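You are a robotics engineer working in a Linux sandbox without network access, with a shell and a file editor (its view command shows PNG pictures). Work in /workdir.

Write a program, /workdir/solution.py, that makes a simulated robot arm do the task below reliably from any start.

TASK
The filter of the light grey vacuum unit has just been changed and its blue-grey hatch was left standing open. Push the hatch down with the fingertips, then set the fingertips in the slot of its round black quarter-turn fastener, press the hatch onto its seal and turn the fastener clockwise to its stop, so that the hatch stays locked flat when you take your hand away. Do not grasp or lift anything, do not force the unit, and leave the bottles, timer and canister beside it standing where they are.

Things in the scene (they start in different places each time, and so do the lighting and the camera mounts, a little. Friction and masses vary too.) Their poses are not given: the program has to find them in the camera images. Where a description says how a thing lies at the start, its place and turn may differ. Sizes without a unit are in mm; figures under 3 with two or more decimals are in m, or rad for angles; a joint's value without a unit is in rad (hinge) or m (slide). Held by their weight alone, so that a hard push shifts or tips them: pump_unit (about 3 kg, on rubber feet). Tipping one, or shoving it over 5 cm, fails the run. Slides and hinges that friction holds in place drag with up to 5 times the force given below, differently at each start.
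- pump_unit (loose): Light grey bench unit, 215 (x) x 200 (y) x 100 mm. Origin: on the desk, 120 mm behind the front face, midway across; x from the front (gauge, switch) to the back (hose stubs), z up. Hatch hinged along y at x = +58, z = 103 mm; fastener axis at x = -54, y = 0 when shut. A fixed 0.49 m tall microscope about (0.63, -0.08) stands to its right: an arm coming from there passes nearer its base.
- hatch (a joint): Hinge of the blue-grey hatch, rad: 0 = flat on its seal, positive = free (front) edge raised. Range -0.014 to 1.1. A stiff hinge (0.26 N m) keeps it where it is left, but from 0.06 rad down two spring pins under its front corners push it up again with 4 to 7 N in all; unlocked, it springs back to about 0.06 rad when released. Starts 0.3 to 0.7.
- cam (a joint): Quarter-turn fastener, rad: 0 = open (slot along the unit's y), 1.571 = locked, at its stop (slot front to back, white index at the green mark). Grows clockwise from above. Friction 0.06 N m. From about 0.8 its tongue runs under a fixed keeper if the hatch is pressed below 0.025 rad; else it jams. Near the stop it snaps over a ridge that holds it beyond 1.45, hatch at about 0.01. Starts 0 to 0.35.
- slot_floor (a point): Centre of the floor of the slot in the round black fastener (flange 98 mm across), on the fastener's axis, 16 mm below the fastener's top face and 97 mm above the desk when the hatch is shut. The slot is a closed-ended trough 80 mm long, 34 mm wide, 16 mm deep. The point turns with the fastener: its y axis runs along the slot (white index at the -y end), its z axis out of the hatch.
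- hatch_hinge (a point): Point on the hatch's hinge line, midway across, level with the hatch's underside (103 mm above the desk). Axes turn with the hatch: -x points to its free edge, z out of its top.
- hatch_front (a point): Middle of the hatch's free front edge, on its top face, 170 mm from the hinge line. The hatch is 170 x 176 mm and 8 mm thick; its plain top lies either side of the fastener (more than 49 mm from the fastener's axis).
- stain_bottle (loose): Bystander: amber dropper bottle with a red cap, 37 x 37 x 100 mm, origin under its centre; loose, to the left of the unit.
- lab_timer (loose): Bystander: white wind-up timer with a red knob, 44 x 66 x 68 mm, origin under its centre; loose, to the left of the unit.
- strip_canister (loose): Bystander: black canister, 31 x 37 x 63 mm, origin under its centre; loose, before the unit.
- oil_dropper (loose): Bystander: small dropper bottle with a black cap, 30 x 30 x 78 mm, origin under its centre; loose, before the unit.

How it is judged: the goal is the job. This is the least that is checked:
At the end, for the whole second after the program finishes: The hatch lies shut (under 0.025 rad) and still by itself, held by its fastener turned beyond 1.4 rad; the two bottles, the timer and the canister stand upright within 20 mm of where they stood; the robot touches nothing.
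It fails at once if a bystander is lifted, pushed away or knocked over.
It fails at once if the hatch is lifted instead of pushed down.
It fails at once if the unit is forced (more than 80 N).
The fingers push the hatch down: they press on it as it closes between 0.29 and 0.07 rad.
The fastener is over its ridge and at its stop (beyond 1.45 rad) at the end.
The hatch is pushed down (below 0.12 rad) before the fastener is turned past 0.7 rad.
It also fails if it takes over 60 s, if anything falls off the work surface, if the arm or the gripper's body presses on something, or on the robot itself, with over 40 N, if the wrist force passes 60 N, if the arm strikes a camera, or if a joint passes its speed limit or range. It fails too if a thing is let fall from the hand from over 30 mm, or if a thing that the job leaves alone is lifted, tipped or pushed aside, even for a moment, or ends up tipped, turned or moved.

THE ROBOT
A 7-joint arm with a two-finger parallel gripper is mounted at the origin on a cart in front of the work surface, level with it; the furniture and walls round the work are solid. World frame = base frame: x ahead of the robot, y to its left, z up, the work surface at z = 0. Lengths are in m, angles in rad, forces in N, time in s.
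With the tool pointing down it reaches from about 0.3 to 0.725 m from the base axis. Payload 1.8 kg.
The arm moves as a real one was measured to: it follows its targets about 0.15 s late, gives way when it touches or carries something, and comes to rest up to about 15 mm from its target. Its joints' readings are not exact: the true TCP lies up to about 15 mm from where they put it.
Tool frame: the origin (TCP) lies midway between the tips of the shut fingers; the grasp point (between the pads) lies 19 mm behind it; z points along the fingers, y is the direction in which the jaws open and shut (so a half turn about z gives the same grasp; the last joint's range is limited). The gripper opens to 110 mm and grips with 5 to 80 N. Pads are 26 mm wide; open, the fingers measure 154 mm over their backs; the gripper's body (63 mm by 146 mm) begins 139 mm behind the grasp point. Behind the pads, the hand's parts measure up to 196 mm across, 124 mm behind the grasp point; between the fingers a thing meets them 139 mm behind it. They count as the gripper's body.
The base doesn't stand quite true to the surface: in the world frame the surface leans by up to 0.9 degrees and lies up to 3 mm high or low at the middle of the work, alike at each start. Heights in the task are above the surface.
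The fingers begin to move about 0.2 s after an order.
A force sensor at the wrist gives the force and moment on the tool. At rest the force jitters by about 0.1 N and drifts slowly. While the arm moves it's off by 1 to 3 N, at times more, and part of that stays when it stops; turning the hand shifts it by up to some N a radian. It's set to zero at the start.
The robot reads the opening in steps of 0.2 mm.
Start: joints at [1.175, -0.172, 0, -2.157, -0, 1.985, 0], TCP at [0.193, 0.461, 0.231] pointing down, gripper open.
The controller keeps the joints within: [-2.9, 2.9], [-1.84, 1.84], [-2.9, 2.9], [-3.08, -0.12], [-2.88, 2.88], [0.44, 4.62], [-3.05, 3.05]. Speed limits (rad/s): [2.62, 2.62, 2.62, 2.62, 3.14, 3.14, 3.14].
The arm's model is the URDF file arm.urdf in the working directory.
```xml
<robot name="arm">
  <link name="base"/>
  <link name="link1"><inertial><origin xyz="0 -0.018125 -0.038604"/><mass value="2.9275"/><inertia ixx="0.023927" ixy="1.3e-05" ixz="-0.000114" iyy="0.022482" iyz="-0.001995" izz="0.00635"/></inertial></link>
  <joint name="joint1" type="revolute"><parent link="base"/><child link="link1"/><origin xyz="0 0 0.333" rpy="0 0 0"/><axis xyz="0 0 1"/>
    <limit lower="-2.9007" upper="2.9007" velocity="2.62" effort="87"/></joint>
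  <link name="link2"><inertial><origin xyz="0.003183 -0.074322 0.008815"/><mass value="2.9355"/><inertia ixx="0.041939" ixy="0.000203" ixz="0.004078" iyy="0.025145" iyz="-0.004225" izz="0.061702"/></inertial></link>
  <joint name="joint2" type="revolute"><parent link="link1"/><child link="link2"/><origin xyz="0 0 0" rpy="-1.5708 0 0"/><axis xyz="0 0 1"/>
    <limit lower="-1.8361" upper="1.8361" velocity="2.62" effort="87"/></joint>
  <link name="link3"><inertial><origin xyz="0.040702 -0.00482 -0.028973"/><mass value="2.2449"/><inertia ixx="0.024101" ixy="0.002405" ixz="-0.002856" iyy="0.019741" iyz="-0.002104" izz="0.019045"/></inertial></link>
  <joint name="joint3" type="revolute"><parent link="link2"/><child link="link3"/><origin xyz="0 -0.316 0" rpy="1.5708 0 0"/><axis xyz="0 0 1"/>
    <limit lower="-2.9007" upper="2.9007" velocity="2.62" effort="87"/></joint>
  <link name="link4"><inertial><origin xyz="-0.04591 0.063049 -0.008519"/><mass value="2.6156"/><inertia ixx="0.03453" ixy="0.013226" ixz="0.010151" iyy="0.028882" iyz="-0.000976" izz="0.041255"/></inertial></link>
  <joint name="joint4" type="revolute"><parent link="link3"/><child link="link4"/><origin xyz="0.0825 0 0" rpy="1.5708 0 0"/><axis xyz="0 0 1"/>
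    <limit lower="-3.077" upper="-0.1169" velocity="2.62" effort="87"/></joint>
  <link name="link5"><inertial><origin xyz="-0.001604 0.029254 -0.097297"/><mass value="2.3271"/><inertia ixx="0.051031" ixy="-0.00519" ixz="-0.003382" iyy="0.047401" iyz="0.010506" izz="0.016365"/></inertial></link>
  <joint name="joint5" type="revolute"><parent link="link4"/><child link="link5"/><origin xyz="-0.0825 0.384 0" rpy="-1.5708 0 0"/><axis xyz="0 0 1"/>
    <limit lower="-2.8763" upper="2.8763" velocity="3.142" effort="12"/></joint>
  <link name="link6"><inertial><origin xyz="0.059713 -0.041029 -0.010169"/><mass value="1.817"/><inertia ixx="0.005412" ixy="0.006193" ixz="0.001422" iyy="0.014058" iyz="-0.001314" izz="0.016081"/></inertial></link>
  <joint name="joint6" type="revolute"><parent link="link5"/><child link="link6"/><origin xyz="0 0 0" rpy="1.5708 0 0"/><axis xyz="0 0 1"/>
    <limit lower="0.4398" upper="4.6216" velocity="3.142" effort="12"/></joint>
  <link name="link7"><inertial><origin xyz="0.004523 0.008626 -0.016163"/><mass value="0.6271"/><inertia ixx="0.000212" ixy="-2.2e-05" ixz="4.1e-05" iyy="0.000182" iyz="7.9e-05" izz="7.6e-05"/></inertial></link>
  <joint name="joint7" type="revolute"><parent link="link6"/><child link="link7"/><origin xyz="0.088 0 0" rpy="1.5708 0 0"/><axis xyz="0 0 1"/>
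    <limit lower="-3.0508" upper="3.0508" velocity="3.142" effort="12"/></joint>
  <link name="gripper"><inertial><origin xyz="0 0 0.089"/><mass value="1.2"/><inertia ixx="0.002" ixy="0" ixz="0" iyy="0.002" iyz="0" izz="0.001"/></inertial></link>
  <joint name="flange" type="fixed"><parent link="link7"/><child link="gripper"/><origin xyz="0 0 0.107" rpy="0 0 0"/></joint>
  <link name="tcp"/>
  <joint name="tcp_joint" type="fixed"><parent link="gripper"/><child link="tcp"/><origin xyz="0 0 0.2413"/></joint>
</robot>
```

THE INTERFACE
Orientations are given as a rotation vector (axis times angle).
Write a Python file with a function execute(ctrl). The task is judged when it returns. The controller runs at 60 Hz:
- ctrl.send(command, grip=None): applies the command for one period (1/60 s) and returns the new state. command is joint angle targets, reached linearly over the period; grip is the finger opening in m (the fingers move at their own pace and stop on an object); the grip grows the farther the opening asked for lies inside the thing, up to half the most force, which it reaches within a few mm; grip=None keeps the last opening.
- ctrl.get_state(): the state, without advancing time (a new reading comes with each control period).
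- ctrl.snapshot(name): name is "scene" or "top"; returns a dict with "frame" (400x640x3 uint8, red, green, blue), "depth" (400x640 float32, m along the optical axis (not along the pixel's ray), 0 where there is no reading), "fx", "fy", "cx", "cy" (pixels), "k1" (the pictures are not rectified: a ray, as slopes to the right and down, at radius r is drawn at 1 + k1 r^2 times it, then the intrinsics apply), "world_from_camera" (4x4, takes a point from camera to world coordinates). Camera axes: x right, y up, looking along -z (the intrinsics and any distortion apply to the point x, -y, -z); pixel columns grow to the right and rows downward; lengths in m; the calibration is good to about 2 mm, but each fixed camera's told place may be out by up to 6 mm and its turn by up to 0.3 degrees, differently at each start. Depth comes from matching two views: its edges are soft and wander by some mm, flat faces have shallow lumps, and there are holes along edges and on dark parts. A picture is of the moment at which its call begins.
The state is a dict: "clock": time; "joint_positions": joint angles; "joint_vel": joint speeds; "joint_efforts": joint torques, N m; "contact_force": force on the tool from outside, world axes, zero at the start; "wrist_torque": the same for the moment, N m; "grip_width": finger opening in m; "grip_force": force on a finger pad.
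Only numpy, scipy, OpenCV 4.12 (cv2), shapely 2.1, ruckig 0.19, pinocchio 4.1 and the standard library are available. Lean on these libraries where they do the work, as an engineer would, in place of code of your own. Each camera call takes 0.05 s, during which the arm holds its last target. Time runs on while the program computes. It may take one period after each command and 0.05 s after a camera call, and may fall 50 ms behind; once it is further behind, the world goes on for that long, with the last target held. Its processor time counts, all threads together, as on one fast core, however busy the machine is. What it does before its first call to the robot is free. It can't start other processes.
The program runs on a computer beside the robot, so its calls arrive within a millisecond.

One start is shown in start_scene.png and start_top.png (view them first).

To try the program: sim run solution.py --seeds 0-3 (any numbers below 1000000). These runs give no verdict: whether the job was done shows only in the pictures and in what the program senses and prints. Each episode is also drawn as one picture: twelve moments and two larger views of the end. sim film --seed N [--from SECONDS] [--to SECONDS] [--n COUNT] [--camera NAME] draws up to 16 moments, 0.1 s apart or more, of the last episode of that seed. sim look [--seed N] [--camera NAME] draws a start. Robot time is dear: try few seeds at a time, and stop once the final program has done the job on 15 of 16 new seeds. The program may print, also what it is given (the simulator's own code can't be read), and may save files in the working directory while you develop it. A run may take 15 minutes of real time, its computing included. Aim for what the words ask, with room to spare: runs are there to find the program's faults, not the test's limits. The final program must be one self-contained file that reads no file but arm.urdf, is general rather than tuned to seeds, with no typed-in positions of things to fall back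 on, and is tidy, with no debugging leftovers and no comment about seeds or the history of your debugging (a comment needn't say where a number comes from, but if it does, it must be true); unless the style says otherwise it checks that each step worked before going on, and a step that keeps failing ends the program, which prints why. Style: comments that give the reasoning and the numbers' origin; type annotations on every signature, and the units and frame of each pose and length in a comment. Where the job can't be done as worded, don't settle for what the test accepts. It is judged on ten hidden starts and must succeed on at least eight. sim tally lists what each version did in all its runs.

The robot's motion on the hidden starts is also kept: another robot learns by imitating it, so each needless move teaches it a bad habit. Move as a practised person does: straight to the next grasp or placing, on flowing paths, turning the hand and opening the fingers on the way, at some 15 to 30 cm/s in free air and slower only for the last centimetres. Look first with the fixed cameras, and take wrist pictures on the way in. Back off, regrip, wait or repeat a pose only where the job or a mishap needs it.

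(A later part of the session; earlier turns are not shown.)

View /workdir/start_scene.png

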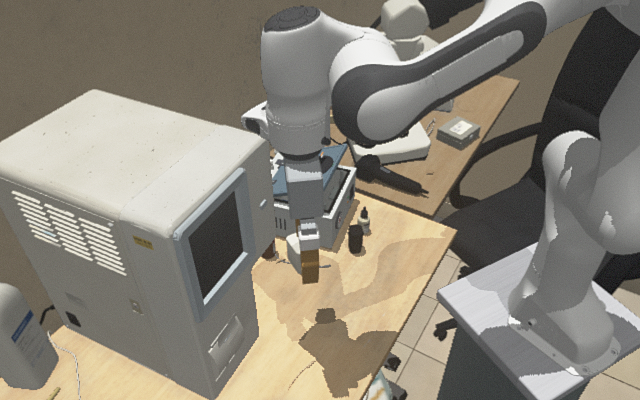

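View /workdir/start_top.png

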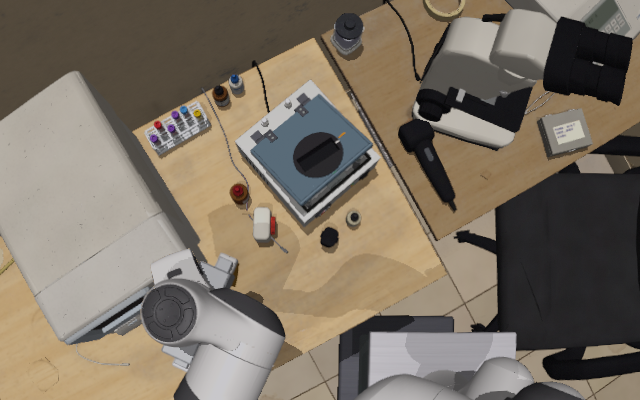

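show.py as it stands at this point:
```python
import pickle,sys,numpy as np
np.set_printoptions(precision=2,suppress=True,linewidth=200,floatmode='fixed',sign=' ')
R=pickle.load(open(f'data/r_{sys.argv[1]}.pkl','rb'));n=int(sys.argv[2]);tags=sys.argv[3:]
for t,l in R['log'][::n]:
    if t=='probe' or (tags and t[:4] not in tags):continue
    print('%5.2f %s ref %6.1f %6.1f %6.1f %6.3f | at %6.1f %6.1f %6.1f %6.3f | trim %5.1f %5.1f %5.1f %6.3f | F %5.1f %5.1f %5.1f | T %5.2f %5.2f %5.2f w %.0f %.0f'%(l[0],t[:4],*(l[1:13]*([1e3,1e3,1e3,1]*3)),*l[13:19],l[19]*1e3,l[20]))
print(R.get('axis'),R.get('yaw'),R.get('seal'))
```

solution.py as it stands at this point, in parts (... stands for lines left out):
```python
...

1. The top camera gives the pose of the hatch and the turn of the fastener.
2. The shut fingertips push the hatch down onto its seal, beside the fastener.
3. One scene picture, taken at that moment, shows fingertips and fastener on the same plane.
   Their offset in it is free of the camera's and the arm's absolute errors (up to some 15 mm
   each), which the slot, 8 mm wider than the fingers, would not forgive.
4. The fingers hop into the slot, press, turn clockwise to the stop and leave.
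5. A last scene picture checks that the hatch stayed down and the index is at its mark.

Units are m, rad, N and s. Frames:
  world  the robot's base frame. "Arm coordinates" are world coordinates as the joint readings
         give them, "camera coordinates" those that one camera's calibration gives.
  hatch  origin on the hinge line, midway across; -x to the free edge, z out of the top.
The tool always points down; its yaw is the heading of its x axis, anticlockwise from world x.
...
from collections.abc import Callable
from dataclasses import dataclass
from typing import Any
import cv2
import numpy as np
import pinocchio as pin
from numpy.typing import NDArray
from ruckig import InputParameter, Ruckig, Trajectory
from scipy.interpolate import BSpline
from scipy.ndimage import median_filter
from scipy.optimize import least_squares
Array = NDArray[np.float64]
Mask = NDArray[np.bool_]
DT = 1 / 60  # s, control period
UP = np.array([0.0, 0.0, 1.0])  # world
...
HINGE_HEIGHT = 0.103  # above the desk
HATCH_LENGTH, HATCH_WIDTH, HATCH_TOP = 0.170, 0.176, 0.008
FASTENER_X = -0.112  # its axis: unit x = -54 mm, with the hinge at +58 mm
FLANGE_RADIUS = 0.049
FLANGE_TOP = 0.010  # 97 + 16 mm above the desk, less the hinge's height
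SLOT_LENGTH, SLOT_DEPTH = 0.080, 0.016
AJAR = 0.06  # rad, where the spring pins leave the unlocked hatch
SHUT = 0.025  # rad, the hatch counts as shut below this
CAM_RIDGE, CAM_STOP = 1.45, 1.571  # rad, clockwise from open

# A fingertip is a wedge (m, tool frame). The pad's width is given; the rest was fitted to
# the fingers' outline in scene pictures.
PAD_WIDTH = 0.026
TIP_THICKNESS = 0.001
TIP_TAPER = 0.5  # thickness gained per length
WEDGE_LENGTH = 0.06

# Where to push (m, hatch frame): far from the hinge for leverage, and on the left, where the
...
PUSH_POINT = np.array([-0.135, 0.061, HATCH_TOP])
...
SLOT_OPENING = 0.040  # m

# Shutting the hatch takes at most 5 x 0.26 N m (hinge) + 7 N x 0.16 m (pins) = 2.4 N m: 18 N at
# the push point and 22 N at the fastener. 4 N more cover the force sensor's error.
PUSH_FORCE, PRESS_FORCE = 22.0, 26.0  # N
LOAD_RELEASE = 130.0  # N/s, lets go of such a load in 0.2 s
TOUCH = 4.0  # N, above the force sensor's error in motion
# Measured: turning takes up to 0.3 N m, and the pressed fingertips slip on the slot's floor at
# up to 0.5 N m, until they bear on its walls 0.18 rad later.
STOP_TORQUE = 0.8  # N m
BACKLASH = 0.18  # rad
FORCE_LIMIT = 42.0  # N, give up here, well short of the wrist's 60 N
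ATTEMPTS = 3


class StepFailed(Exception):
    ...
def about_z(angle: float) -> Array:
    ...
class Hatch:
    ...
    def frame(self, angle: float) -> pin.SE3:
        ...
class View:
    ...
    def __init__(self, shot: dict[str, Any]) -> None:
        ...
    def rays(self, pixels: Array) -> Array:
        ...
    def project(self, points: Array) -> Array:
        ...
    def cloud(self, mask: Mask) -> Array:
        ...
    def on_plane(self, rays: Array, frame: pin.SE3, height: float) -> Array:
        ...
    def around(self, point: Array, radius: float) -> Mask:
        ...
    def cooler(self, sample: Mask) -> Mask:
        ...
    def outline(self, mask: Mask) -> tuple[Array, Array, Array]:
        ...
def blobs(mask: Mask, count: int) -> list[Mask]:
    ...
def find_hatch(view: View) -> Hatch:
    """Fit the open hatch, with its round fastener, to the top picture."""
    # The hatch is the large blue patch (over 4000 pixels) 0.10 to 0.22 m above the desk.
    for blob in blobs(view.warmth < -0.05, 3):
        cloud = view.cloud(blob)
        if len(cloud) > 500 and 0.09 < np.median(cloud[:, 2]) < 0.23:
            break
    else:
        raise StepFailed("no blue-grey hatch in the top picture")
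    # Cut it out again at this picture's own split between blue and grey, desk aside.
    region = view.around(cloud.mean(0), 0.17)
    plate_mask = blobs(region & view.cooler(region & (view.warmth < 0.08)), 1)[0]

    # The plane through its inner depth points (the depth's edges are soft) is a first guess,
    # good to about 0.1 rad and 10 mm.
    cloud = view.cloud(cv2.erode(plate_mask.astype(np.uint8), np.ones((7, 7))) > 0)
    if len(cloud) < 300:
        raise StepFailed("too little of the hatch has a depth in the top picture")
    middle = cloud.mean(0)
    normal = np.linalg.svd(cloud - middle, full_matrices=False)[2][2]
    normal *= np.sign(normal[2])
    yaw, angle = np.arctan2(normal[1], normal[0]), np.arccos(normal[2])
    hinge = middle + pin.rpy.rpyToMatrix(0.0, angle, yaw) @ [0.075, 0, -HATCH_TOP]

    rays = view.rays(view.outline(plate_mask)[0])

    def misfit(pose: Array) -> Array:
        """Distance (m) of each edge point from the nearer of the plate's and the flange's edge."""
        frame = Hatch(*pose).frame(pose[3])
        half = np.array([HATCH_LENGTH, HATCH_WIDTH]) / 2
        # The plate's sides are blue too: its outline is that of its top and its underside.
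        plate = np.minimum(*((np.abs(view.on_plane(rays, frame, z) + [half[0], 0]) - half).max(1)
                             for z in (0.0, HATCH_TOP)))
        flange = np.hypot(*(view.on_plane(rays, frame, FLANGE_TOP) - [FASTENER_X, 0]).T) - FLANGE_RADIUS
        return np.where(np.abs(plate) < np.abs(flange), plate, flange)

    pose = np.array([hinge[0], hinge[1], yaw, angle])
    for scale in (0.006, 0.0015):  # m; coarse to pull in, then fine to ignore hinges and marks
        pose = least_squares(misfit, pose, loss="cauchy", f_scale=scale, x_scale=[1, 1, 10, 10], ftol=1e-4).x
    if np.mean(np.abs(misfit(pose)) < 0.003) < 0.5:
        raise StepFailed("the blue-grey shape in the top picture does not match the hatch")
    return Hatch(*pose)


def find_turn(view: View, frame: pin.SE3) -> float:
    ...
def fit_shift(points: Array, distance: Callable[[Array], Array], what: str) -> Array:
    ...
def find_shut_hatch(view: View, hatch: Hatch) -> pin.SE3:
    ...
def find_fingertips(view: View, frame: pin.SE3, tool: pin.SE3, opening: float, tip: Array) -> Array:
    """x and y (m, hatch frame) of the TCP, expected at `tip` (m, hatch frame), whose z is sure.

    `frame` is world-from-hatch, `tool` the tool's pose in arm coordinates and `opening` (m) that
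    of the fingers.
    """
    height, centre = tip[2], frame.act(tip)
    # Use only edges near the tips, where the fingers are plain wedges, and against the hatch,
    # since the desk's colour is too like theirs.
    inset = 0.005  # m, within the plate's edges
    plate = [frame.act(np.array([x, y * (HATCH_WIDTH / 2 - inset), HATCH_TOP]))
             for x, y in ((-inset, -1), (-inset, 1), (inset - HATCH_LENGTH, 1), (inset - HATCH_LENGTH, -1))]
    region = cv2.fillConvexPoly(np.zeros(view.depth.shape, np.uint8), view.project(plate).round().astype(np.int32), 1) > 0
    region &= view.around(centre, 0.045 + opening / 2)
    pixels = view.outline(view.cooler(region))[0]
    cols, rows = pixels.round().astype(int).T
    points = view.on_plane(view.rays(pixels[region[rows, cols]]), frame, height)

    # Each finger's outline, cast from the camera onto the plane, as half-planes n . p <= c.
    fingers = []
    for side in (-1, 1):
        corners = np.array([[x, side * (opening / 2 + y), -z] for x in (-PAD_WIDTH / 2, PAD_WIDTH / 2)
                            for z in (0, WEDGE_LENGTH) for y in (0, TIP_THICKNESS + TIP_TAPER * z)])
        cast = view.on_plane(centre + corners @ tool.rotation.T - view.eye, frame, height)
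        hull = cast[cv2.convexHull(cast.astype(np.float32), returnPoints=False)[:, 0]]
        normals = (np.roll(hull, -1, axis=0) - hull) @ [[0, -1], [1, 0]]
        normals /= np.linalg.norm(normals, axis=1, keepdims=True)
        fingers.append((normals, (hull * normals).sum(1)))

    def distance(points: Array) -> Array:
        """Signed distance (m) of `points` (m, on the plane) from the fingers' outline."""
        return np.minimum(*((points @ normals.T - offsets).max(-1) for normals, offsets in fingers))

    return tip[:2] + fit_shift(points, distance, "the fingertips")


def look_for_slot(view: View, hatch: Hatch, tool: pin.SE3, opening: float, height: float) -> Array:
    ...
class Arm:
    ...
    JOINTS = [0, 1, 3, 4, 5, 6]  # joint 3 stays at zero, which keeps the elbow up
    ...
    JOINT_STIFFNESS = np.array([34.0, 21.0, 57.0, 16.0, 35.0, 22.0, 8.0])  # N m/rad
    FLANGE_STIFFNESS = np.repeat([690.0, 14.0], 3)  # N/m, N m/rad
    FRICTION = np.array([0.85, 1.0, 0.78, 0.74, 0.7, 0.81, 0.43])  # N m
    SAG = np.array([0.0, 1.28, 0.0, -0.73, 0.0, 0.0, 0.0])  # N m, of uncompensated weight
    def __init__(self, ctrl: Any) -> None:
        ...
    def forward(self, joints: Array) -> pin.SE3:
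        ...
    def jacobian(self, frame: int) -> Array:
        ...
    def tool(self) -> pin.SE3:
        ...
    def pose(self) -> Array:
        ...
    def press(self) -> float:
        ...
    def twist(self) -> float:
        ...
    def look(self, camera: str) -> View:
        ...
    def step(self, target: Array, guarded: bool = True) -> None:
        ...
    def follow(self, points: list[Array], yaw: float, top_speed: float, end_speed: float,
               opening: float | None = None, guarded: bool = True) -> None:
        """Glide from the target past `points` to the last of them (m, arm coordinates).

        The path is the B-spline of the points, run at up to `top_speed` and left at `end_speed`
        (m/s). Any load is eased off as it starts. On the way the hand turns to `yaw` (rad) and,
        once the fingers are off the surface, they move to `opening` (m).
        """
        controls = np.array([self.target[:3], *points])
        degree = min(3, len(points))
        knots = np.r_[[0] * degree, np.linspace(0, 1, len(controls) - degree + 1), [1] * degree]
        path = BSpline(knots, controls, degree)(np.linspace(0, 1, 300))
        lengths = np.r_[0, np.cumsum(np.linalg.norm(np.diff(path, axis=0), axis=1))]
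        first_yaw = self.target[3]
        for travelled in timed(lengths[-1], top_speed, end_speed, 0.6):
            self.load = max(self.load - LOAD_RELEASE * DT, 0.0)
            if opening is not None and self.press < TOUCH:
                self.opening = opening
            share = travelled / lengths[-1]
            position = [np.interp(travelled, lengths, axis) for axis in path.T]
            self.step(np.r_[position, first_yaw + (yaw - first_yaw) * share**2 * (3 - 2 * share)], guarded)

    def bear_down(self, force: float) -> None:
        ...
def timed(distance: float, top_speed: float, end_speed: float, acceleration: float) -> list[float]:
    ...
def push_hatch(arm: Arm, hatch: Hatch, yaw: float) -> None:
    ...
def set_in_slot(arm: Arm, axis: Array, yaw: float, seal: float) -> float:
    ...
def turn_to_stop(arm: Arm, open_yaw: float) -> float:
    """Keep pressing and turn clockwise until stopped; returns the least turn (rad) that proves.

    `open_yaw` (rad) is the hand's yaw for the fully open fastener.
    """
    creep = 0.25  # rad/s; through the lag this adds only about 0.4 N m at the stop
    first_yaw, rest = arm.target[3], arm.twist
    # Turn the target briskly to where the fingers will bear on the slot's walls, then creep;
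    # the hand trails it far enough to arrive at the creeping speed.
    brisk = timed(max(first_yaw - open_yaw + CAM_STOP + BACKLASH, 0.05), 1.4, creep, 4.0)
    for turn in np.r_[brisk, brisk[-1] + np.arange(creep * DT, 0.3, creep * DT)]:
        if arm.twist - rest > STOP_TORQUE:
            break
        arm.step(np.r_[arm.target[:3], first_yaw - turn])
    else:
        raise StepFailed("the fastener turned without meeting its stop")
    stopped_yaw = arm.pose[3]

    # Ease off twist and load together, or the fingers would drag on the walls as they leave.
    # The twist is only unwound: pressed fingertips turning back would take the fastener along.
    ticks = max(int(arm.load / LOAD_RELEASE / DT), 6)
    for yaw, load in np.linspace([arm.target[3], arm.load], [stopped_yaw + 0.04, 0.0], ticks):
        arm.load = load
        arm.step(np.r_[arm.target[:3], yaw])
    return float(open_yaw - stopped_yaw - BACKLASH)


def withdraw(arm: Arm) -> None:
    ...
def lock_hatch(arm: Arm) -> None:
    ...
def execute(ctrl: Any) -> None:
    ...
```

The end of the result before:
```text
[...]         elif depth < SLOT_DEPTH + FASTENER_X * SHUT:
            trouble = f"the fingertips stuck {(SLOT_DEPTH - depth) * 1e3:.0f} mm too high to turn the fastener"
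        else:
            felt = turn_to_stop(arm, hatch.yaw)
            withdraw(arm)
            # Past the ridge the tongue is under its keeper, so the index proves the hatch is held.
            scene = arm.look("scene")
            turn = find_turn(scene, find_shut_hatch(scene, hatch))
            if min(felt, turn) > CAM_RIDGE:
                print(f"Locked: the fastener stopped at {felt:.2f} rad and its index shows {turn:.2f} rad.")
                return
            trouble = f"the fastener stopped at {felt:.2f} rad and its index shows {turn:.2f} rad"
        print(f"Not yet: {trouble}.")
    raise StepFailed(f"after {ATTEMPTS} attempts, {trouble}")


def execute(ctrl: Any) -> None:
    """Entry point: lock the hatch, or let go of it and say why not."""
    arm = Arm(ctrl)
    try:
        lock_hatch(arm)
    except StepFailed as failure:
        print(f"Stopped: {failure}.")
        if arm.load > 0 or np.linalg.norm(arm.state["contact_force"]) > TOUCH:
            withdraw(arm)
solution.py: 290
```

```bash
cd /workdir; python - <<'E'
s=open('solution.py').read()
def rep(a,b):
    global s
    assert s.count(a)==1,a
    s=s.replace(a,b)
rep("checks that the hatch stayed down and the index is at its mark.","checks that the fastener's index stands at the locked mark.")
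rep("the rest was fitted to\n","the rest was read from\n")
rep("    hinge = middle + pin.rpy","    # The flange leaves a hole in the blue, whose middle is thus about 75 mm from the hinge.\n    hinge = middle + pin.rpy")
rep("returns the least turn (rad) that proves.","returns the fastener's turn (rad) by feel.")
rep('''            if opening is not None and self.press < TOUCH:
                self.opening = opening
            share = travelled / lengths[-1]
''','''            share = travelled / lengths[-1]
            if opening is not None and (self.press < TOUCH or share > 0.3):
                self.opening = opening
''')
rep('''    region = cv2.fillConvexPoly(np.zeros(view.depth.shape, np.uint8), view.project(plate).round().astype(np.int32), 1) > 0
''','''    polygon = view.project(np.array(plate)).round().astype(np.int32)
    region = cv2.fillConvexPoly(np.zeros(view.depth.shape, np.uint8), polygon, 1) > 0
''')
open('solution.py','w').write(s)
E
sed -n 280,315p solution.py; sim run dev.py --seeds 12-12; python show.py 2dd353 5 set_ turn with | cut -c1-175
```

```text
    """x and y (m, hatch frame) of the TCP, expected at `tip` (m, hatch frame), whose z is sure.

    `frame` is world-from-hatch, `tool` the tool's pose in arm coordinates and `opening` (m) that
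    of the fingers.
    """
    height, centre = tip[2], frame.act(tip)
    # Use only edges near the tips, where the fingers are plain wedges, and against the hatch,
    # since the desk's colour is too like theirs.
    inset = 0.005  # m, within the plate's edges
    plate = [frame.act(np.array([x, y * (HATCH_WIDTH / 2 - inset), HATCH_TOP]))
             for x, y in ((-inset, -1), (-inset, 1), (inset - HATCH_LENGTH, 1), (inset - HATCH_LENGTH, -1))]
    polygon = view.project(np.array(plate)).round().astype(np.int32)
    region = cv2.fillConvexPoly(np.zeros(view.depth.shape, np.uint8), polygon, 1) > 0
    region &= view.around(centre, 0.045 + opening / 2)
    pixels = view.outline(view.cooler(region))[0]
    cols, rows = pixels.round().astype(int).T
    points = view.on_plane(view.rays(pixels[region[rows, cols]]), frame, height)

    # Each finger's outline, cast from the camera onto the plane, as half-planes n . p <= c.
    fingers = []
    for side in (-1, 1):
        corners = np.array([[x, side * (opening / 2 + y), -z] for x in (-PAD_WIDTH / 2, PAD_WIDTH / 2)
                            for z in (0, WEDGE_LENGTH) for y in (0, TIP_THICKNESS + TIP_TAPER * z)])
        cast = view.on_plane(centre + corners @ tool.rotation.T - view.eye, frame, height)
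        hull = cast[cv2.convexHull(cast.astype(np.float32), returnPoints=False)[:, 0]]
        normals = (np.roll(hull, -1, axis=0) - hull) @ [[0, -1], [1, 0]]
        normals /= np.linalg.norm(normals, axis=1, keepdims=True)
        fingers.append((normals, (hull * normals).sum(1)))

    def distance(points: Array) -> Array:
        """Signed distance (m) of `points` (m, on the plane) from the fingers' outline."""
        return np.minimum(*((points @ normals.T - offsets).max(-1) for normals, offsets in fingers))

    return tip[:2] + fit_shift(points, distance, "the fingertips")


seed 12: ran (10.27 s)
  peaks (forces smoothed over 0.04 s; joint_speed as a share of its limit): {'wrist_N': 30.75, 'joint_speed': 0.45}
  printed:
    [0.604 0.343 0.489 0.6  ]
    find_turn t=0.05 0.3164
    look_for_slot t=3.68 [0.5186 0.2895]
     in slot: depth 15.8 off [ 0.8 -1.1]
    set_in_slot t=5.98 0.0158
    turn_to_stop t=8.00 1.5908
    find_turn t=8.97 1.5664
    Locked: the fastener stopped at 1.59 rad and its index shows 1.57 rad.
    2dd353
seed 12 drawn, picture: /workdir/pics/film_27_12.png
1 run
 3.70 set_ ref  456.5  333.0  109.7  0.172 | at  465.4  338.9  114.2  0.176 | trim  13.0   0.0   0.0  0.000 | F   2.2   1.0  22.0 | T  0.28 -0.69 -0.02 w 1 11
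 3.78 set_ ref  456.5  333.0  110.1  0.172 | at  465.4  339.0  114.2  0.176 | trim   2.1   0.0   0.0  0.000 | F   2.0   1.0  21.6 | T  0.27 -0.67 -0.00 w 1 11
 3.87 set_ ref  456.5  333.0  112.8  0.172 | at  465.8  339.2  115.4  0.176 | trim   0.0   0.0   0.0  0.000 | F   2.0   0.7   8.5 | T  0.11 -0.68  0.01 w 1 4
 3.95 set_ ref  456.6  333.0  119.3  0.172 | at  465.3  338.9  116.0  0.176 | trim   0.0   0.0   0.0  0.000 | F   2.1   1.7   3.3 | T  0.39 -0.69  0.00 w 1 2
 4.03 set_ ref  457.8  332.2  129.6  0.172 | at  462.5  337.1  116.6  0.177 | trim   0.0   0.0   0.0  0.000 | F   0.0   0.9   0.1 | T  0.03 -0.07  0.01 w 1 0
 4.12 set_ ref  465.4  327.1  137.9  0.172 | at  459.1  334.7  119.3  0.177 | trim   0.0   0.0   0.0  0.000 | F  -0.7   0.1  -1.6 | T -0.04  0.07  0.02 w 1 0
 4.20 set_ ref  476.2  319.9  140.4  0.172 | at  460.2  333.1  127.5  0.175 | trim   0.0   0.0   0.0  0.000 | F  -2.2   1.7  -0.7 | T  0.10  0.18 -0.01 w 15 0
 4.28 set_ ref  487.3  312.5  141.4  0.172 | at  467.9  329.0  137.2  0.174 | trim   0.0   0.0   0.0  0.000 | F  -1.6   2.3   0.8 | T  0.19  0.08 -0.01 w 35 0
 4.37 set_ ref  498.4  305.1  141.4  0.172 | at  479.2  320.3  143.8  0.172 | trim   0.0   0.0   0.0  0.000 | F  -0.3   1.3   0.8 | T  0.06 -0.01  0.00 w 39 0
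 4.45 set_ ref  508.5  298.4  140.2  0.172 | at  490.8  309.2  146.0  0.170 | trim   0.0   0.0   0.0  0.000 | F   0.3   0.1   1.3 | T -0.07 -0.04  0.00 w 40 0
 4.53 set_ ref  515.8  293.5  137.8  0.172 | at  501.7  299.5  144.8  0.169 | trim   0.0   0.0   0.0  0.000 | F   0.1  -0.6   0.8 | T -0.11 -0.08  0.01 w 40 0
 4.62 set_ ref  519.4  291.1  134.8  0.172 | at  511.1  292.6  141.7  0.169 | trim   0.0   0.0   0.0  0.000 | F   0.5  -0.6   0.4 | T -0.11 -0.13  0.01 w 40 0
 4.70 set_ ref  520.3  290.5  131.8  0.172 | at  517.4  288.5  137.4  0.169 | trim   0.0   0.0   0.0  0.000 | F   1.1  -0.6   0.2 | T -0.12 -0.14  0.01 w 40 0
 4.78 set_ ref  520.3  290.5  128.9  0.172 | at  520.6  287.4  132.9  0.170 | trim   0.0   0.0   0.0  0.000 | F   1.3   0.1   0.0 | T -0.05 -0.17  0.00 w 40 0
 4.87 set_ ref  520.3  290.5  126.0  0.172 | at  520.8  287.9  128.8  0.171 | trim   0.0   0.0   0.0  0.000 | F  -0.0   0.2  -0.4 | T  0.00 -0.06  0.02 w 40 0
 4.95 set_ ref  520.3  290.5  123.1  0.172 | at  520.6  288.7  126.2  0.172 | trim   0.0   0.0   0.0  0.000 | F  -0.2   0.7  -0.1 | T  0.03 -0.05 -0.00 w 40 0
 5.03 set_ ref  520.3  290.5  120.2  0.172 | at  520.6  289.1  124.4  0.173 | trim   0.0   0.0   0.0  0.000 | F  -0.1   0.4   0.2 | T  0.02 -0.07  0.02 w 40 0
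 5.12 set_ ref  520.3  290.5  117.2  0.172 | at  520.6  289.2  122.3  0.173 | trim   0.0   0.0   0.0  0.000 | F  -0.3   0.1   0.3 | T  0.01 -0.05  0.01 w 40 0
 5.20 set_ ref  520.3  290.5  114.3  0.172 | at  520.5  289.1  119.6  0.173 | trim   0.0   0.0   0.0  0.000 | F  -0.3   0.4   0.1 | T  0.01 -0.06  0.00 w 40 0
 5.28 set_ ref  520.3  290.5  109.9  0.172 | at  520.3  289.0  116.5  0.173 | trim   0.0   0.0   0.0  0.000 | F  -0.0   0.2   0.2 | T -0.01 -0.06 -0.01 w 40 0
 5.37 set_ ref  520.3  290.5  105.6  0.172 | at  520.2  288.9  113.1  0.173 | trim   0.0   0.0   0.0  0.000 | F  -0.1   0.3   0.1 | T -0.00 -0.06  0.01 w 40 0
 5.45 set_ ref  520.3  290.5  101.2  0.172 | at  520.2  288.9  109.0  0.173 | trim   0.0   0.0   0.0  0.000 | F  -0.1   0.0  -0.1 | T  0.01 -0.04  0.00 w 40 0
 5.53 set_ ref  520.3  290.5   99.4  0.172 | at  520.1  288.8  104.4  0.173 | trim   5.2   0.0   0.0  0.000 | F   0.1   0.3  -0.1 | T  0.01 -0.04  0.01 w 40 0
 5.62 set_ ref  520.3  290.5   99.4  0.172 | at  520.1  288.9  101.0  0.173 | trim  11.9   0.0   0.0  0.000 | F  -3.3  -1.4  17.5 | T -0.58  1.24  0.01 w 40 10
 5.70 set_ ref  520.3  290.5   99.4  0.172 | at  519.8  288.7  100.9  0.173 | trim  15.3   0.0   0.0  0.000 | F  -1.3  -0.5  17.6 | T -0.18  0.49  0.02 w 40 9
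 5.78 set_ ref  520.3  290.5   99.4  0.172 | at  519.7  288.6  100.8  0.173 | trim  18.0   0.0   0.0  0.000 | F  -0.7  -0.0  19.2 | T -0.13  0.36  0.01 w 40 10
 5.87 set_ ref  520.3  290.5   99.4  0.172 | at  519.6  288.6  100.5  0.173 | trim  20.0   0.0   0.0  0.000 | F  -0.5  -0.1  21.6 | T -0.09  0.30  0.01 w 40 11
 5.95 set_ ref  520.3  290.5   99.4  0.172 | at  519.5  288.5  100.3  0.173 | trim  21.1   0.0   0.0  0.000 | F  -0.6   0.0  23.6 | T -0.09  0.33  0.01 w 40 12
 6.03 turn ref  520.3  290.5   99.4  0.172 | at  519.5  288.5  100.3  0.173 | trim  21.4   0.0   0.0  0.000 | F  -0.6   0.1  24.8 | T -0.09  0.34  0.01 w 40 12
 6.12 turn ref  520.3  290.5   99.4  0.166 | at  519.5  288.5  100.2  0.173 | trim  21.4   0.0   0.0  0.000 | F  -0.6   0.0  25.2 | T -0.08  0.36  0.00 w 40 13
 6.20 turn ref  520.3  290.5   99.4  0.139 | at  519.5  288.5  100.2  0.172 | trim  21.4   0.0   0.0  0.000 | F  -0.7   0.1  25.2 | T -0.09  0.35  0.01 w 40 13
 6.28 turn ref  520.3  290.5   99.4  0.085 | at  519.5  288.5  100.2  0.164 | trim  21.4   0.0   0.0  0.000 | F  -0.9   0.1  25.2 | T -0.08  0.38  0.11 w 40 13
 6.37 turn ref  520.3  290.5   99.4  0.004 | at  519.5  288.5  100.2  0.141 | trim  21.4   0.0   0.0  0.000 | F  -0.8  -0.2  25.3 | T -0.08  0.48  0.28 w 40 13
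 6.45 turn ref  520.3  290.5   99.4 -0.101 | at  519.4  288.5  100.2  0.095 | trim  21.4   0.0   0.0  0.000 | F  -1.0  -0.6  25.5 | T -0.22  0.59  0.33 w 40 13
 6.53 turn ref  520.3  290.5   99.4 -0.217 | at  519.4  288.5  100.2  0.022 | trim  21.4   0.0   0.0  0.000 | F  -1.5  -0.9  25.7 | T -0.36  0.55  0.34 w 40 13
 6.62 turn ref  520.3  290.5   99.4 -0.333 | at  519.4  288.5  100.1 -0.072 | trim  21.4   0.0   0.0  0.000 | F  -1.2  -1.3  26.7 | T -0.49  0.64  0.33 w 40 13
 6.70 turn ref  520.3  290.5   99.4 -0.450 | at  519.3  288.5  100.1 -0.179 | trim  21.4   0.0   0.0  0.000 | F  -2.7  -1.5  28.2 | T -0.51  0.95  0.35 w 40 14
 6.78 turn ref  520.3  290.5   99.4 -0.567 | at  519.3  288.5  100.0 -0.291 | trim  21.4   0.0   0.0  0.000 | F  -2.9  -1.5  28.8 | T -0.59  1.18  0.35 w 40 14
 6.87 turn ref  520.3  290.5   99.4 -0.683 | at  519.2  288.6  100.0 -0.406 | trim  21.4   0.0   0.0  0.000 | F  -4.1  -1.8  29.7 | T -0.60  1.46  0.34 w 40 15
 6.95 turn ref  520.3  290.5   99.4 -0.800 | at  519.1  288.8  100.0 -0.521 | trim  21.4   0.0   0.0  0.000 | F  -4.1  -1.4  30.0 | T -0.66  1.69  0.34 w 40 15
 7.03 turn ref  520.3  290.5   99.4 -0.917 | at  518.9  289.0  100.0 -0.638 | trim  21.4   0.0   0.0  0.000 | F  -4.5  -1.8  29.9 | T -0.58  1.77  0.33 w 40 15
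 7.12 turn ref  520.3  290.5   99.4 -1.029 | at  518.6  289.5  100.0 -0.754 | trim  21.4   0.0   0.0  0.000 | F  -4.2  -2.3  30.0 | T -0.84  1.40  0.34 w 40 16
 7.20 turn ref  520.3  290.5   99.4 -1.124 | at  518.6  289.4  100.0 -0.870 | trim  21.4   0.0   0.0  0.000 | F  -3.4  -2.4  30.2 | T -0.73  0.93  0.35 w 40 16
 7.28 turn ref  520.3  290.5   99.4 -1.192 | at  518.6  289.4  100.0 -0.979 | trim  21.4   0.0   0.0  0.000 | F  -2.0  -2.0  29.1 | T -0.64  0.54  0.34 w 40 16
 7.37 turn ref  520.3  290.5   99.4 -1.233 | at  518.6  289.4  100.0 -1.072 | trim  21.4   0.0   0.0  0.000 | F  -0.8  -2.1  28.8 | T -0.57  0.23  0.35 w 40 16
 7.45 turn ref  520.3  290.5   99.4 -1.258 | at  518.7  289.4  100.0 -1.143 | trim  21.4   0.0   0.0  0.000 | F  -0.6  -2.0  29.0 | T -0.54  0.21  0.32 w 40 16
 7.53 turn ref  520.3  290.5   99.4 -1.279 | at  518.8  289.3  100.0 -1.192 | trim  21.4   0.0   0.0  0.000 | F  -0.5  -1.6  28.6 | T -0.54  0.19  0.33 w 40 16
 7.62 turn ref  520.3  290.5   99.4 -1.300 | at  518.8  289.3  100.0 -1.226 | trim  21.4   0.0   0.0  0.000 | F  -0.9  -1.4  29.0 | T -0.52  0.19  0.32 w 40 16
 7.70 turn ref  520.3  290.5   99.4 -1.321 | at  518.8  289.3  100.0 -1.251 | trim  21.4   0.0   0.0  0.000 | F  -1.2  -2.2  29.2 | T -0.73  0.42  0.58 w 40 18
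 7.78 turn ref  520.3  290.5   99.4 -1.341 | at  518.9  289.1  100.0 -1.269 | trim  21.4   0.0   0.0  0.000 | F  -2.3  -2.8  29.7 | T -0.87  0.77  0.74 w 40 20
 7.87 turn ref  520.3  290.5   99.4 -1.358 | at  519.0  289.0  100.0 -1.285 | trim  21.4   0.0   0.0  0.000 | F  -2.5  -3.0  29.8 | T -0.97  0.91  0.89 w 40 22
 7.95 turn ref  520.3  290.5   99.4 -1.286 | at  519.0  288.9  100.1 -1.299 | trim   8.0   0.0   0.0  0.000 | F  -2.5  -3.3  29.7 | T -1.09  0.88  1.07 w 40 25
 8.03 with ref  520.3  290.5   99.5 -1.242 | at  519.4  289.1  101.0 -1.289 | trim   0.0   0.0   0.0  0.000 | F  -1.7  -2.4  14.5 | T -0.74  0.38  0.60 w 40 16
 8.12 with ref  520.3  290.5  100.4 -1.242 | at  519.8  289.3  102.3 -1.262 | trim   0.0   0.0   0.0  0.000 | F  -1.5  -1.5   6.0 | T -0.56  0.37  0.15 w 40 5
 8.20 with ref  520.3  290.5  104.2 -1.242 | at  519.9  289.4  102.4 -1.250 | trim   0.0   0.0   0.0  0.000 | F  -0.9  -1.2   5.3 | T -0.48  0.33  0.04 w 40 3
 8.28 with ref  520.3  290.5  112.0 -1.242 | at  519.7  289.3  103.1 -1.245 | trim   0.0   0.0   0.0  0.000 | F  -0.1  -0.7   1.2 | T -0.22 -0.06  0.03 w 40 1
 8.37 with ref  520.3  290.5  123.8 -1.242 | at  520.1  289.5  105.1 -1.243 | trim   0.0   0.0   0.0  0.000 | F   0.2  -0.2  -1.3 | T -0.06 -0.13  0.01 w 40 0
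 8.45 with ref  520.3  290.5  137.9 -1.242 | at  521.0  290.0  110.8 -1.243 | trim   0.0   0.0   0.0  0.000 | F   0.3   0.6  -1.6 | T -0.01 -0.11  0.01 w 40 0
 8.53 with ref  520.3  290.5  152.2 -1.242 | at  522.3  290.7  122.2 -1.243 | trim   0.0   0.0   0.0  0.000 | F   0.1   0.2  -1.8 | T  0.02 -0.15  0.00 w 40 0
 8.62 with ref  520.3  290.5  164.7 -1.242 | at  523.2  291.2  138.1 -1.243 | trim   0.0   0.0   0.0  0.000 | F   0.1   0.2  -0.9 | T  0.02 -0.15  0.01 w 40 0
 8.70 with ref  520.3  290.5  173.4 -1.242 | at  523.1  291.1  155.2 -1.243 | trim   0.0   0.0   0.0  0.000 | F   0.5   0.3   0.7 | T  0.01 -0.12  0.01 w 40 0
 8.78 with ref  520.3  290.5  178.0 -1.242 | at  522.2  290.6  170.0 -1.243 | trim   0.0   0.0   0.0  0.000 | F   0.1   0.3   1.4 | T -0.02 -0.11  0.01 w 40 0
 8.87 with ref  520.3  290.5  179.4 -1.242 | at  520.9  289.9  179.6 -1.243 | trim   0.0   0.0   0.0  0.000 | F   0.2   0.3   1.6 | T -0.02 -0.09  0.02 w 40 0
[ 0.52  0.29] 0.172352068164696 0.114100000678999
```

```bash
cd /workdir; python - <<'E'
s=open('solution.py').read()
a='''turning takes up to 0.3 N m, and the pressed fingertips slip on the slot's floor at
# up to 0.5 N m,'''
assert a in s
s=s.replace(a,'''turning takes up to 0.35 N m, and the pressed fingertips slip on the slot's floor at
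# about 0.5 N m,''')
open('solution.py','w').write(s)
E
sim run solution.py --seeds 100-107 | grep -v printed
```

```text
seed 100: ran (10.4 s)
  peaks (forces smoothed over 0.04 s; joint_speed as a share of its limit): {'wrist_N': 32.07, 'joint_speed': 0.44}
    Locked: the fastener stopped at 1.61 rad and its index shows 1.58 rad.
seed 101: ran (10.28 s, 0.05 s of it while the program computed)
  peaks (forces smoothed over 0.04 s; joint_speed as a share of its limit): {'wrist_N': 29.46, 'joint_speed': 0.44}
    Locked: the fastener stopped at 1.60 rad and its index shows 1.55 rad.
seed 102: ran (10.3 s)
  peaks (forces smoothed over 0.04 s; joint_speed as a share of its limit): {'wrist_N': 29.15, 'joint_speed': 0.45}
    Locked: the fastener stopped at 1.60 rad and its index shows 1.56 rad.
seed 103: ran (10.02 s, 0.05 s of it while the program computed)
  peaks (forces smoothed over 0.04 s; joint_speed as a share of its limit): {'wrist_N': 30.88, 'joint_speed': 0.45}
    Locked: the fastener stopped at 1.60 rad and its index shows 1.59 rad.
seed 104: ran (9.92 s)
  peaks (forces smoothed over 0.04 s; joint_speed as a share of its limit): {'wrist_N': 29.6, 'joint_speed': 0.44}
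    Locked: the fastener stopped at 1.61 rad and its index shows 1.56 rad.
seed 105: ran (9.92 s)
  peaks (forces smoothed over 0.04 s; joint_speed as a share of its limit): {'wrist_N': 30.29, 'joint_speed': 0.44}
    Locked: the fastener stopped at 1.60 rad and its index shows 1.54 rad.
seed 106: ran (9.68 s, 0.05 s of it while the program computed)
  peaks (forces smoothed over 0.04 s; joint_speed as a share of its limit): {'wrist_N': 29.91, 'joint_speed': 0.45}
    Locked: the fastener stopped at 1.60 rad and its index shows 1.57 rad.
seed 107: ran (9.63 s)
  peaks (forces smoothed over 0.04 s; joint_speed as a share of its limit): {'wrist_N': 26.9, 'joint_speed': 0.44}
    Locked: the fastener stopped at 1.60 rad and its index shows 1.57 rad.
seed 100 drawn, picture: /workdir/pics/film_35_100.png
seed 101 drawn, picture: /workdir/pics/film_35_101.png
seed 102 drawn, picture: /workdir/pics/film_35_102.png
seed 103 drawn, picture: /workdir/pics/film_35_103.png
seed 104 drawn, picture: /workdir/pics/film_35_104.png
seed 105 drawn, picture: /workdir/pics/film_35_105.png
seed 106 drawn, picture: /workdir/pics/film_35_106.png
seed 107 drawn, picture: /workdir/pics/film_35_107.png
8 run
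```

```bash
cd /workdir; sim run solution.py --seeds 108-115 | grep -v -e printed -e drawn
python - <<'E'
import cv2,glob,numpy as np
T=[]
for s in range(100,116):
    im=cv2.imread(glob.glob(f'pics/film_*_{s}.png')[0])
    a=cv2.resize(im[0:225,0:300][60:180,100:220],(240,240),interpolation=cv2.INTER_CUBIC)
    b=im[675:,600:][120:360,200:440]
    T.append(np.hstack([a,b]))
cv2.imwrite('a.png',np.vstack([np.hstack(T[i:i+4]) for i in range(0,16,4)]))
E
sim film --seed 108 --from 0 --to 9.5 --n 16 --camera top
```

View /workdir/a.png

```text
seed 108: ran (9.48 s, 0.07 s of it while the program computed)
  peaks (forces smoothed over 0.04 s; joint_speed as a share of its limit): {'wrist_N': 28.59, 'joint_speed': 0.44}
    Locked: the fastener stopped at 1.60 rad and its index shows 1.55 rad.
seed 109: ran (10.32 s)
  peaks (forces smoothed over 0.04 s; joint_speed as a share of its limit): {'wrist_N': 29.06, 'joint_speed': 0.45}
    Locked: the fastener stopped at 1.60 rad and its index shows 1.57 rad.
seed 110: ran (10.23 s)
  peaks (forces smoothed over 0.04 s; joint_speed as a share of its limit): {'wrist_N': 31.52, 'joint_speed': 0.44}
    Locked: the fastener stopped at 1.60 rad and its index shows 1.58 rad.
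seed 111: ran (10.18 s, 0.08 s of it while the program computed)
  peaks (forces smoothed over 0.04 s; joint_speed as a share of its limit): {'wrist_N': 31.4, 'joint_speed': 0.44}
    Locked: the fastener stopped at 1.60 rad and its index shows 1.58 rad.
seed 112: ran (9.78 s)
  peaks (forces smoothed over 0.04 s; joint_speed as a share of its limit): {'wrist_N': 31.66, 'joint_speed': 0.44}
    Locked: the fastener stopped at 1.60 rad and its index shows 1.57 rad.
seed 113: ran (10.38 s)
  peaks (forces smoothed over 0.04 s; joint_speed as a share of its limit): {'wrist_N': 31.67, 'joint_speed': 0.44}
    Locked: the fastener stopped at 1.59 rad and its index shows 1.58 rad.
seed 114: ran (10.15 s)
  peaks (forces smoothed over 0.04 s; joint_speed as a share of its limit): {'wrist_N': 29.44, 'joint_speed': 0.44}
    Locked: the fastener stopped at 1.60 rad and its index shows 1.58 rad.
seed 115: ran (9.96 s, 0.07 s of it while the program computed)
  peaks (forces smoothed over 0.04 s; joint_speed as a share of its limit): {'wrist_N': 29.16, 'joint_speed': 0.44}
    Locked: the fastener stopped at 1.60 rad and its index shows 1.58 rad.
8 run
picture: /workdir/pics/part_0_108.png
```

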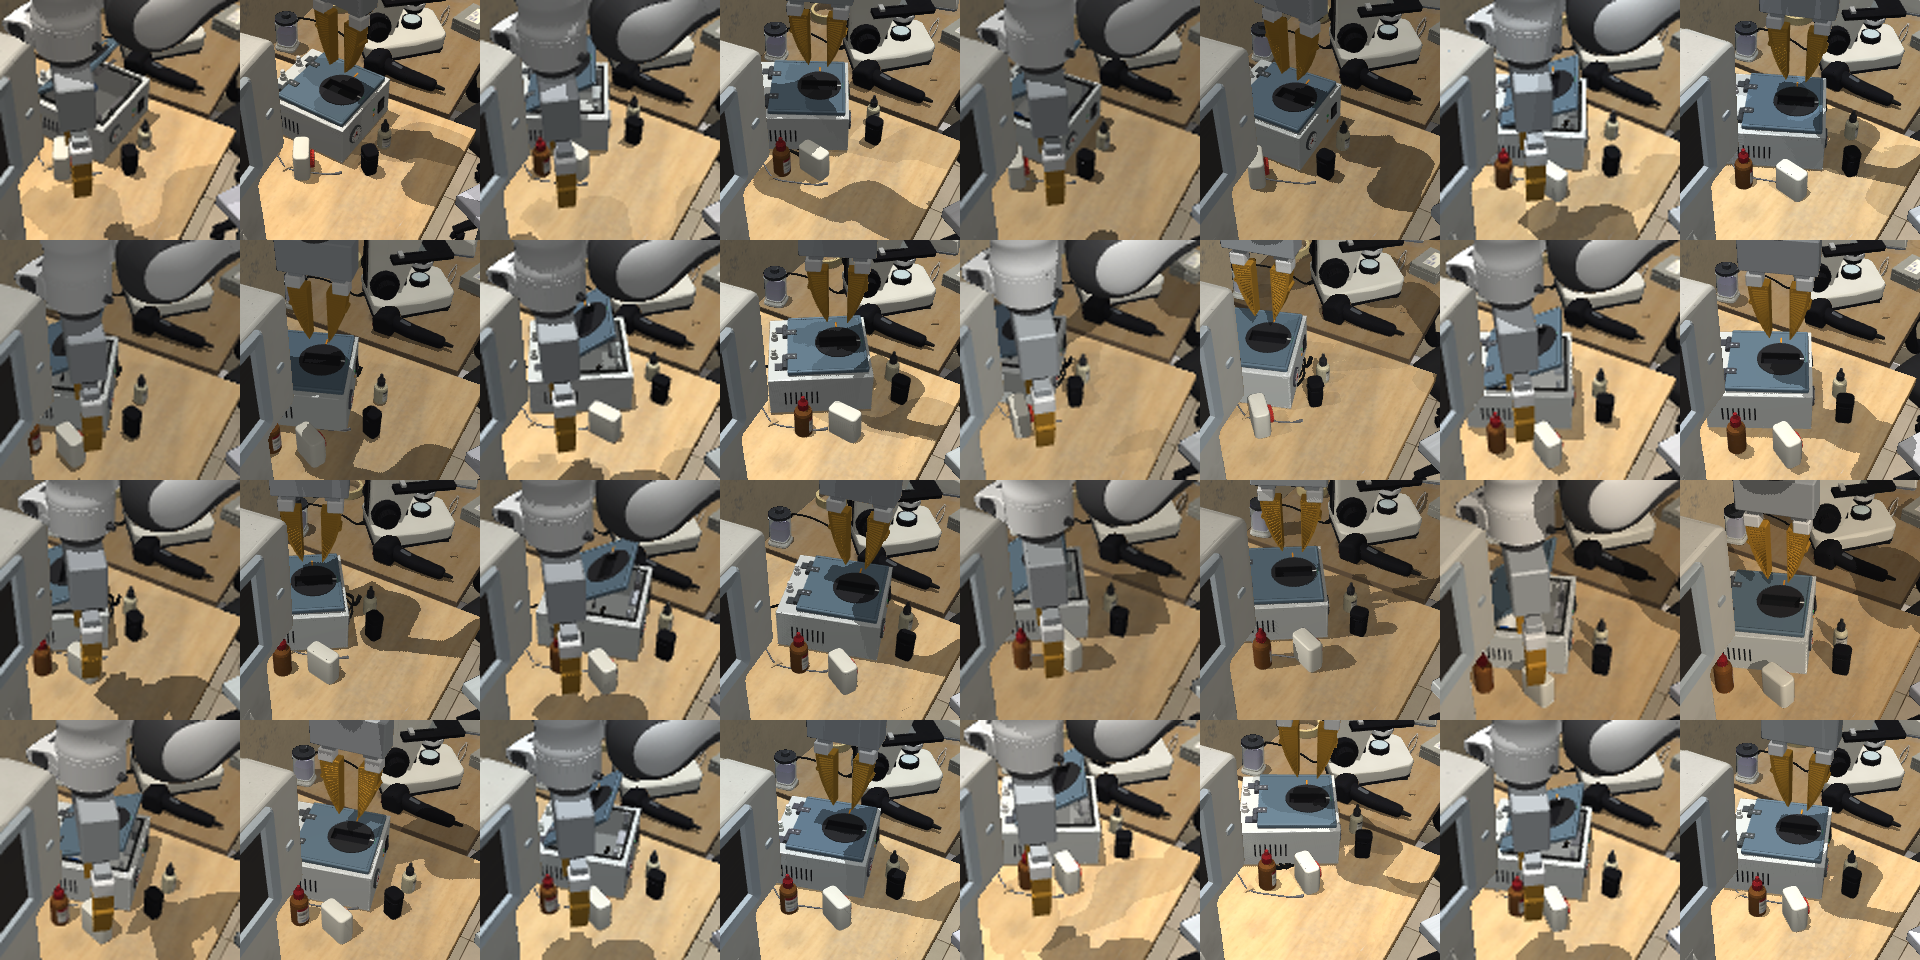

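View /workdir/pics/part_0_108.png

```bash
cd /workdir; sim tally | tail -20; mkdir -p dev_scratch && mv t[0-9].py v[0-9].py viz.py lib.py arm.py exp1.py grab.py dev.py fault.py show.py stress.py tune.py sur.py fit.py ident.py w.npy a.png b.png scene.png top.png data dev_scratch/; rm -rf __pycache__; ls; grep -n -i -e seed -e debug solution.py
```

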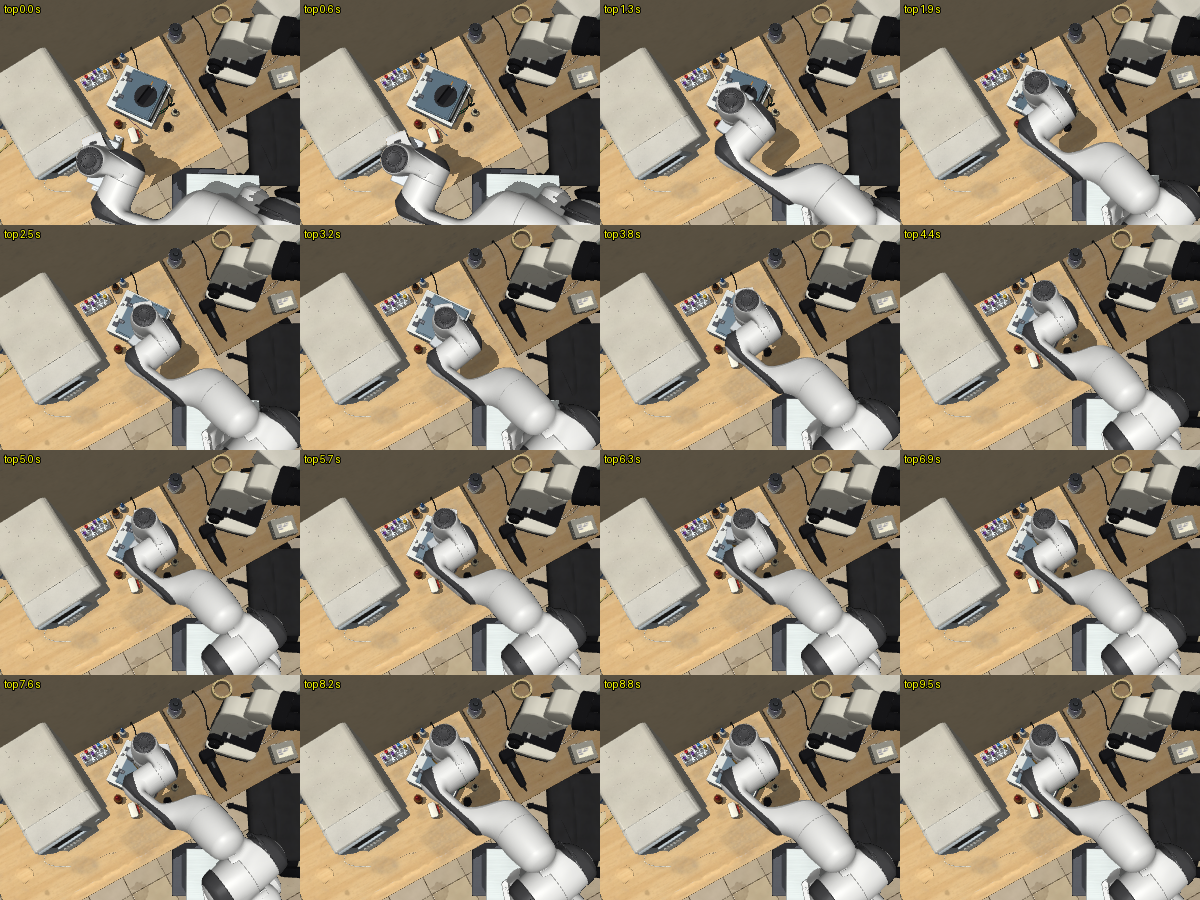

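```text
version 1, grab.py: 8 runs, on seeds 0-7; peak wrist force 0 N, highest fall 0 mm, largest shift of a thing to be left alone 0 mm
version 2, exp1.py: 4 runs, on seeds 0-3; peak wrist force 20 N, highest fall 0 mm, largest shift of a thing to be left alone 0 mm
version 3, dev.py: 2 runs, on seeds 0-1; peak wrist force 28 N, highest fall 0 mm, largest shift of a thing to be left alone 0 mm
version 4, dev.py: 11 runs, on seeds 2-5,10-15; peak wrist force 32 N, highest fall 0 mm, largest shift of a thing to be left alone 0 mm
version 5, fault.py: 2 runs, on seeds 6-7; peak wrist force 34 N, highest fall 0 mm, largest shift of a thing to be left alone 0 mm
version 6, solution.py as it stands: 16 runs, on seeds 100-115; peak wrist force 32 N, highest fall 0 mm, largest shift of a thing to be left alone 0 mm
arm.urdf
dev_scratch
pics
solution.py
start_scene.png
start_top.png
```

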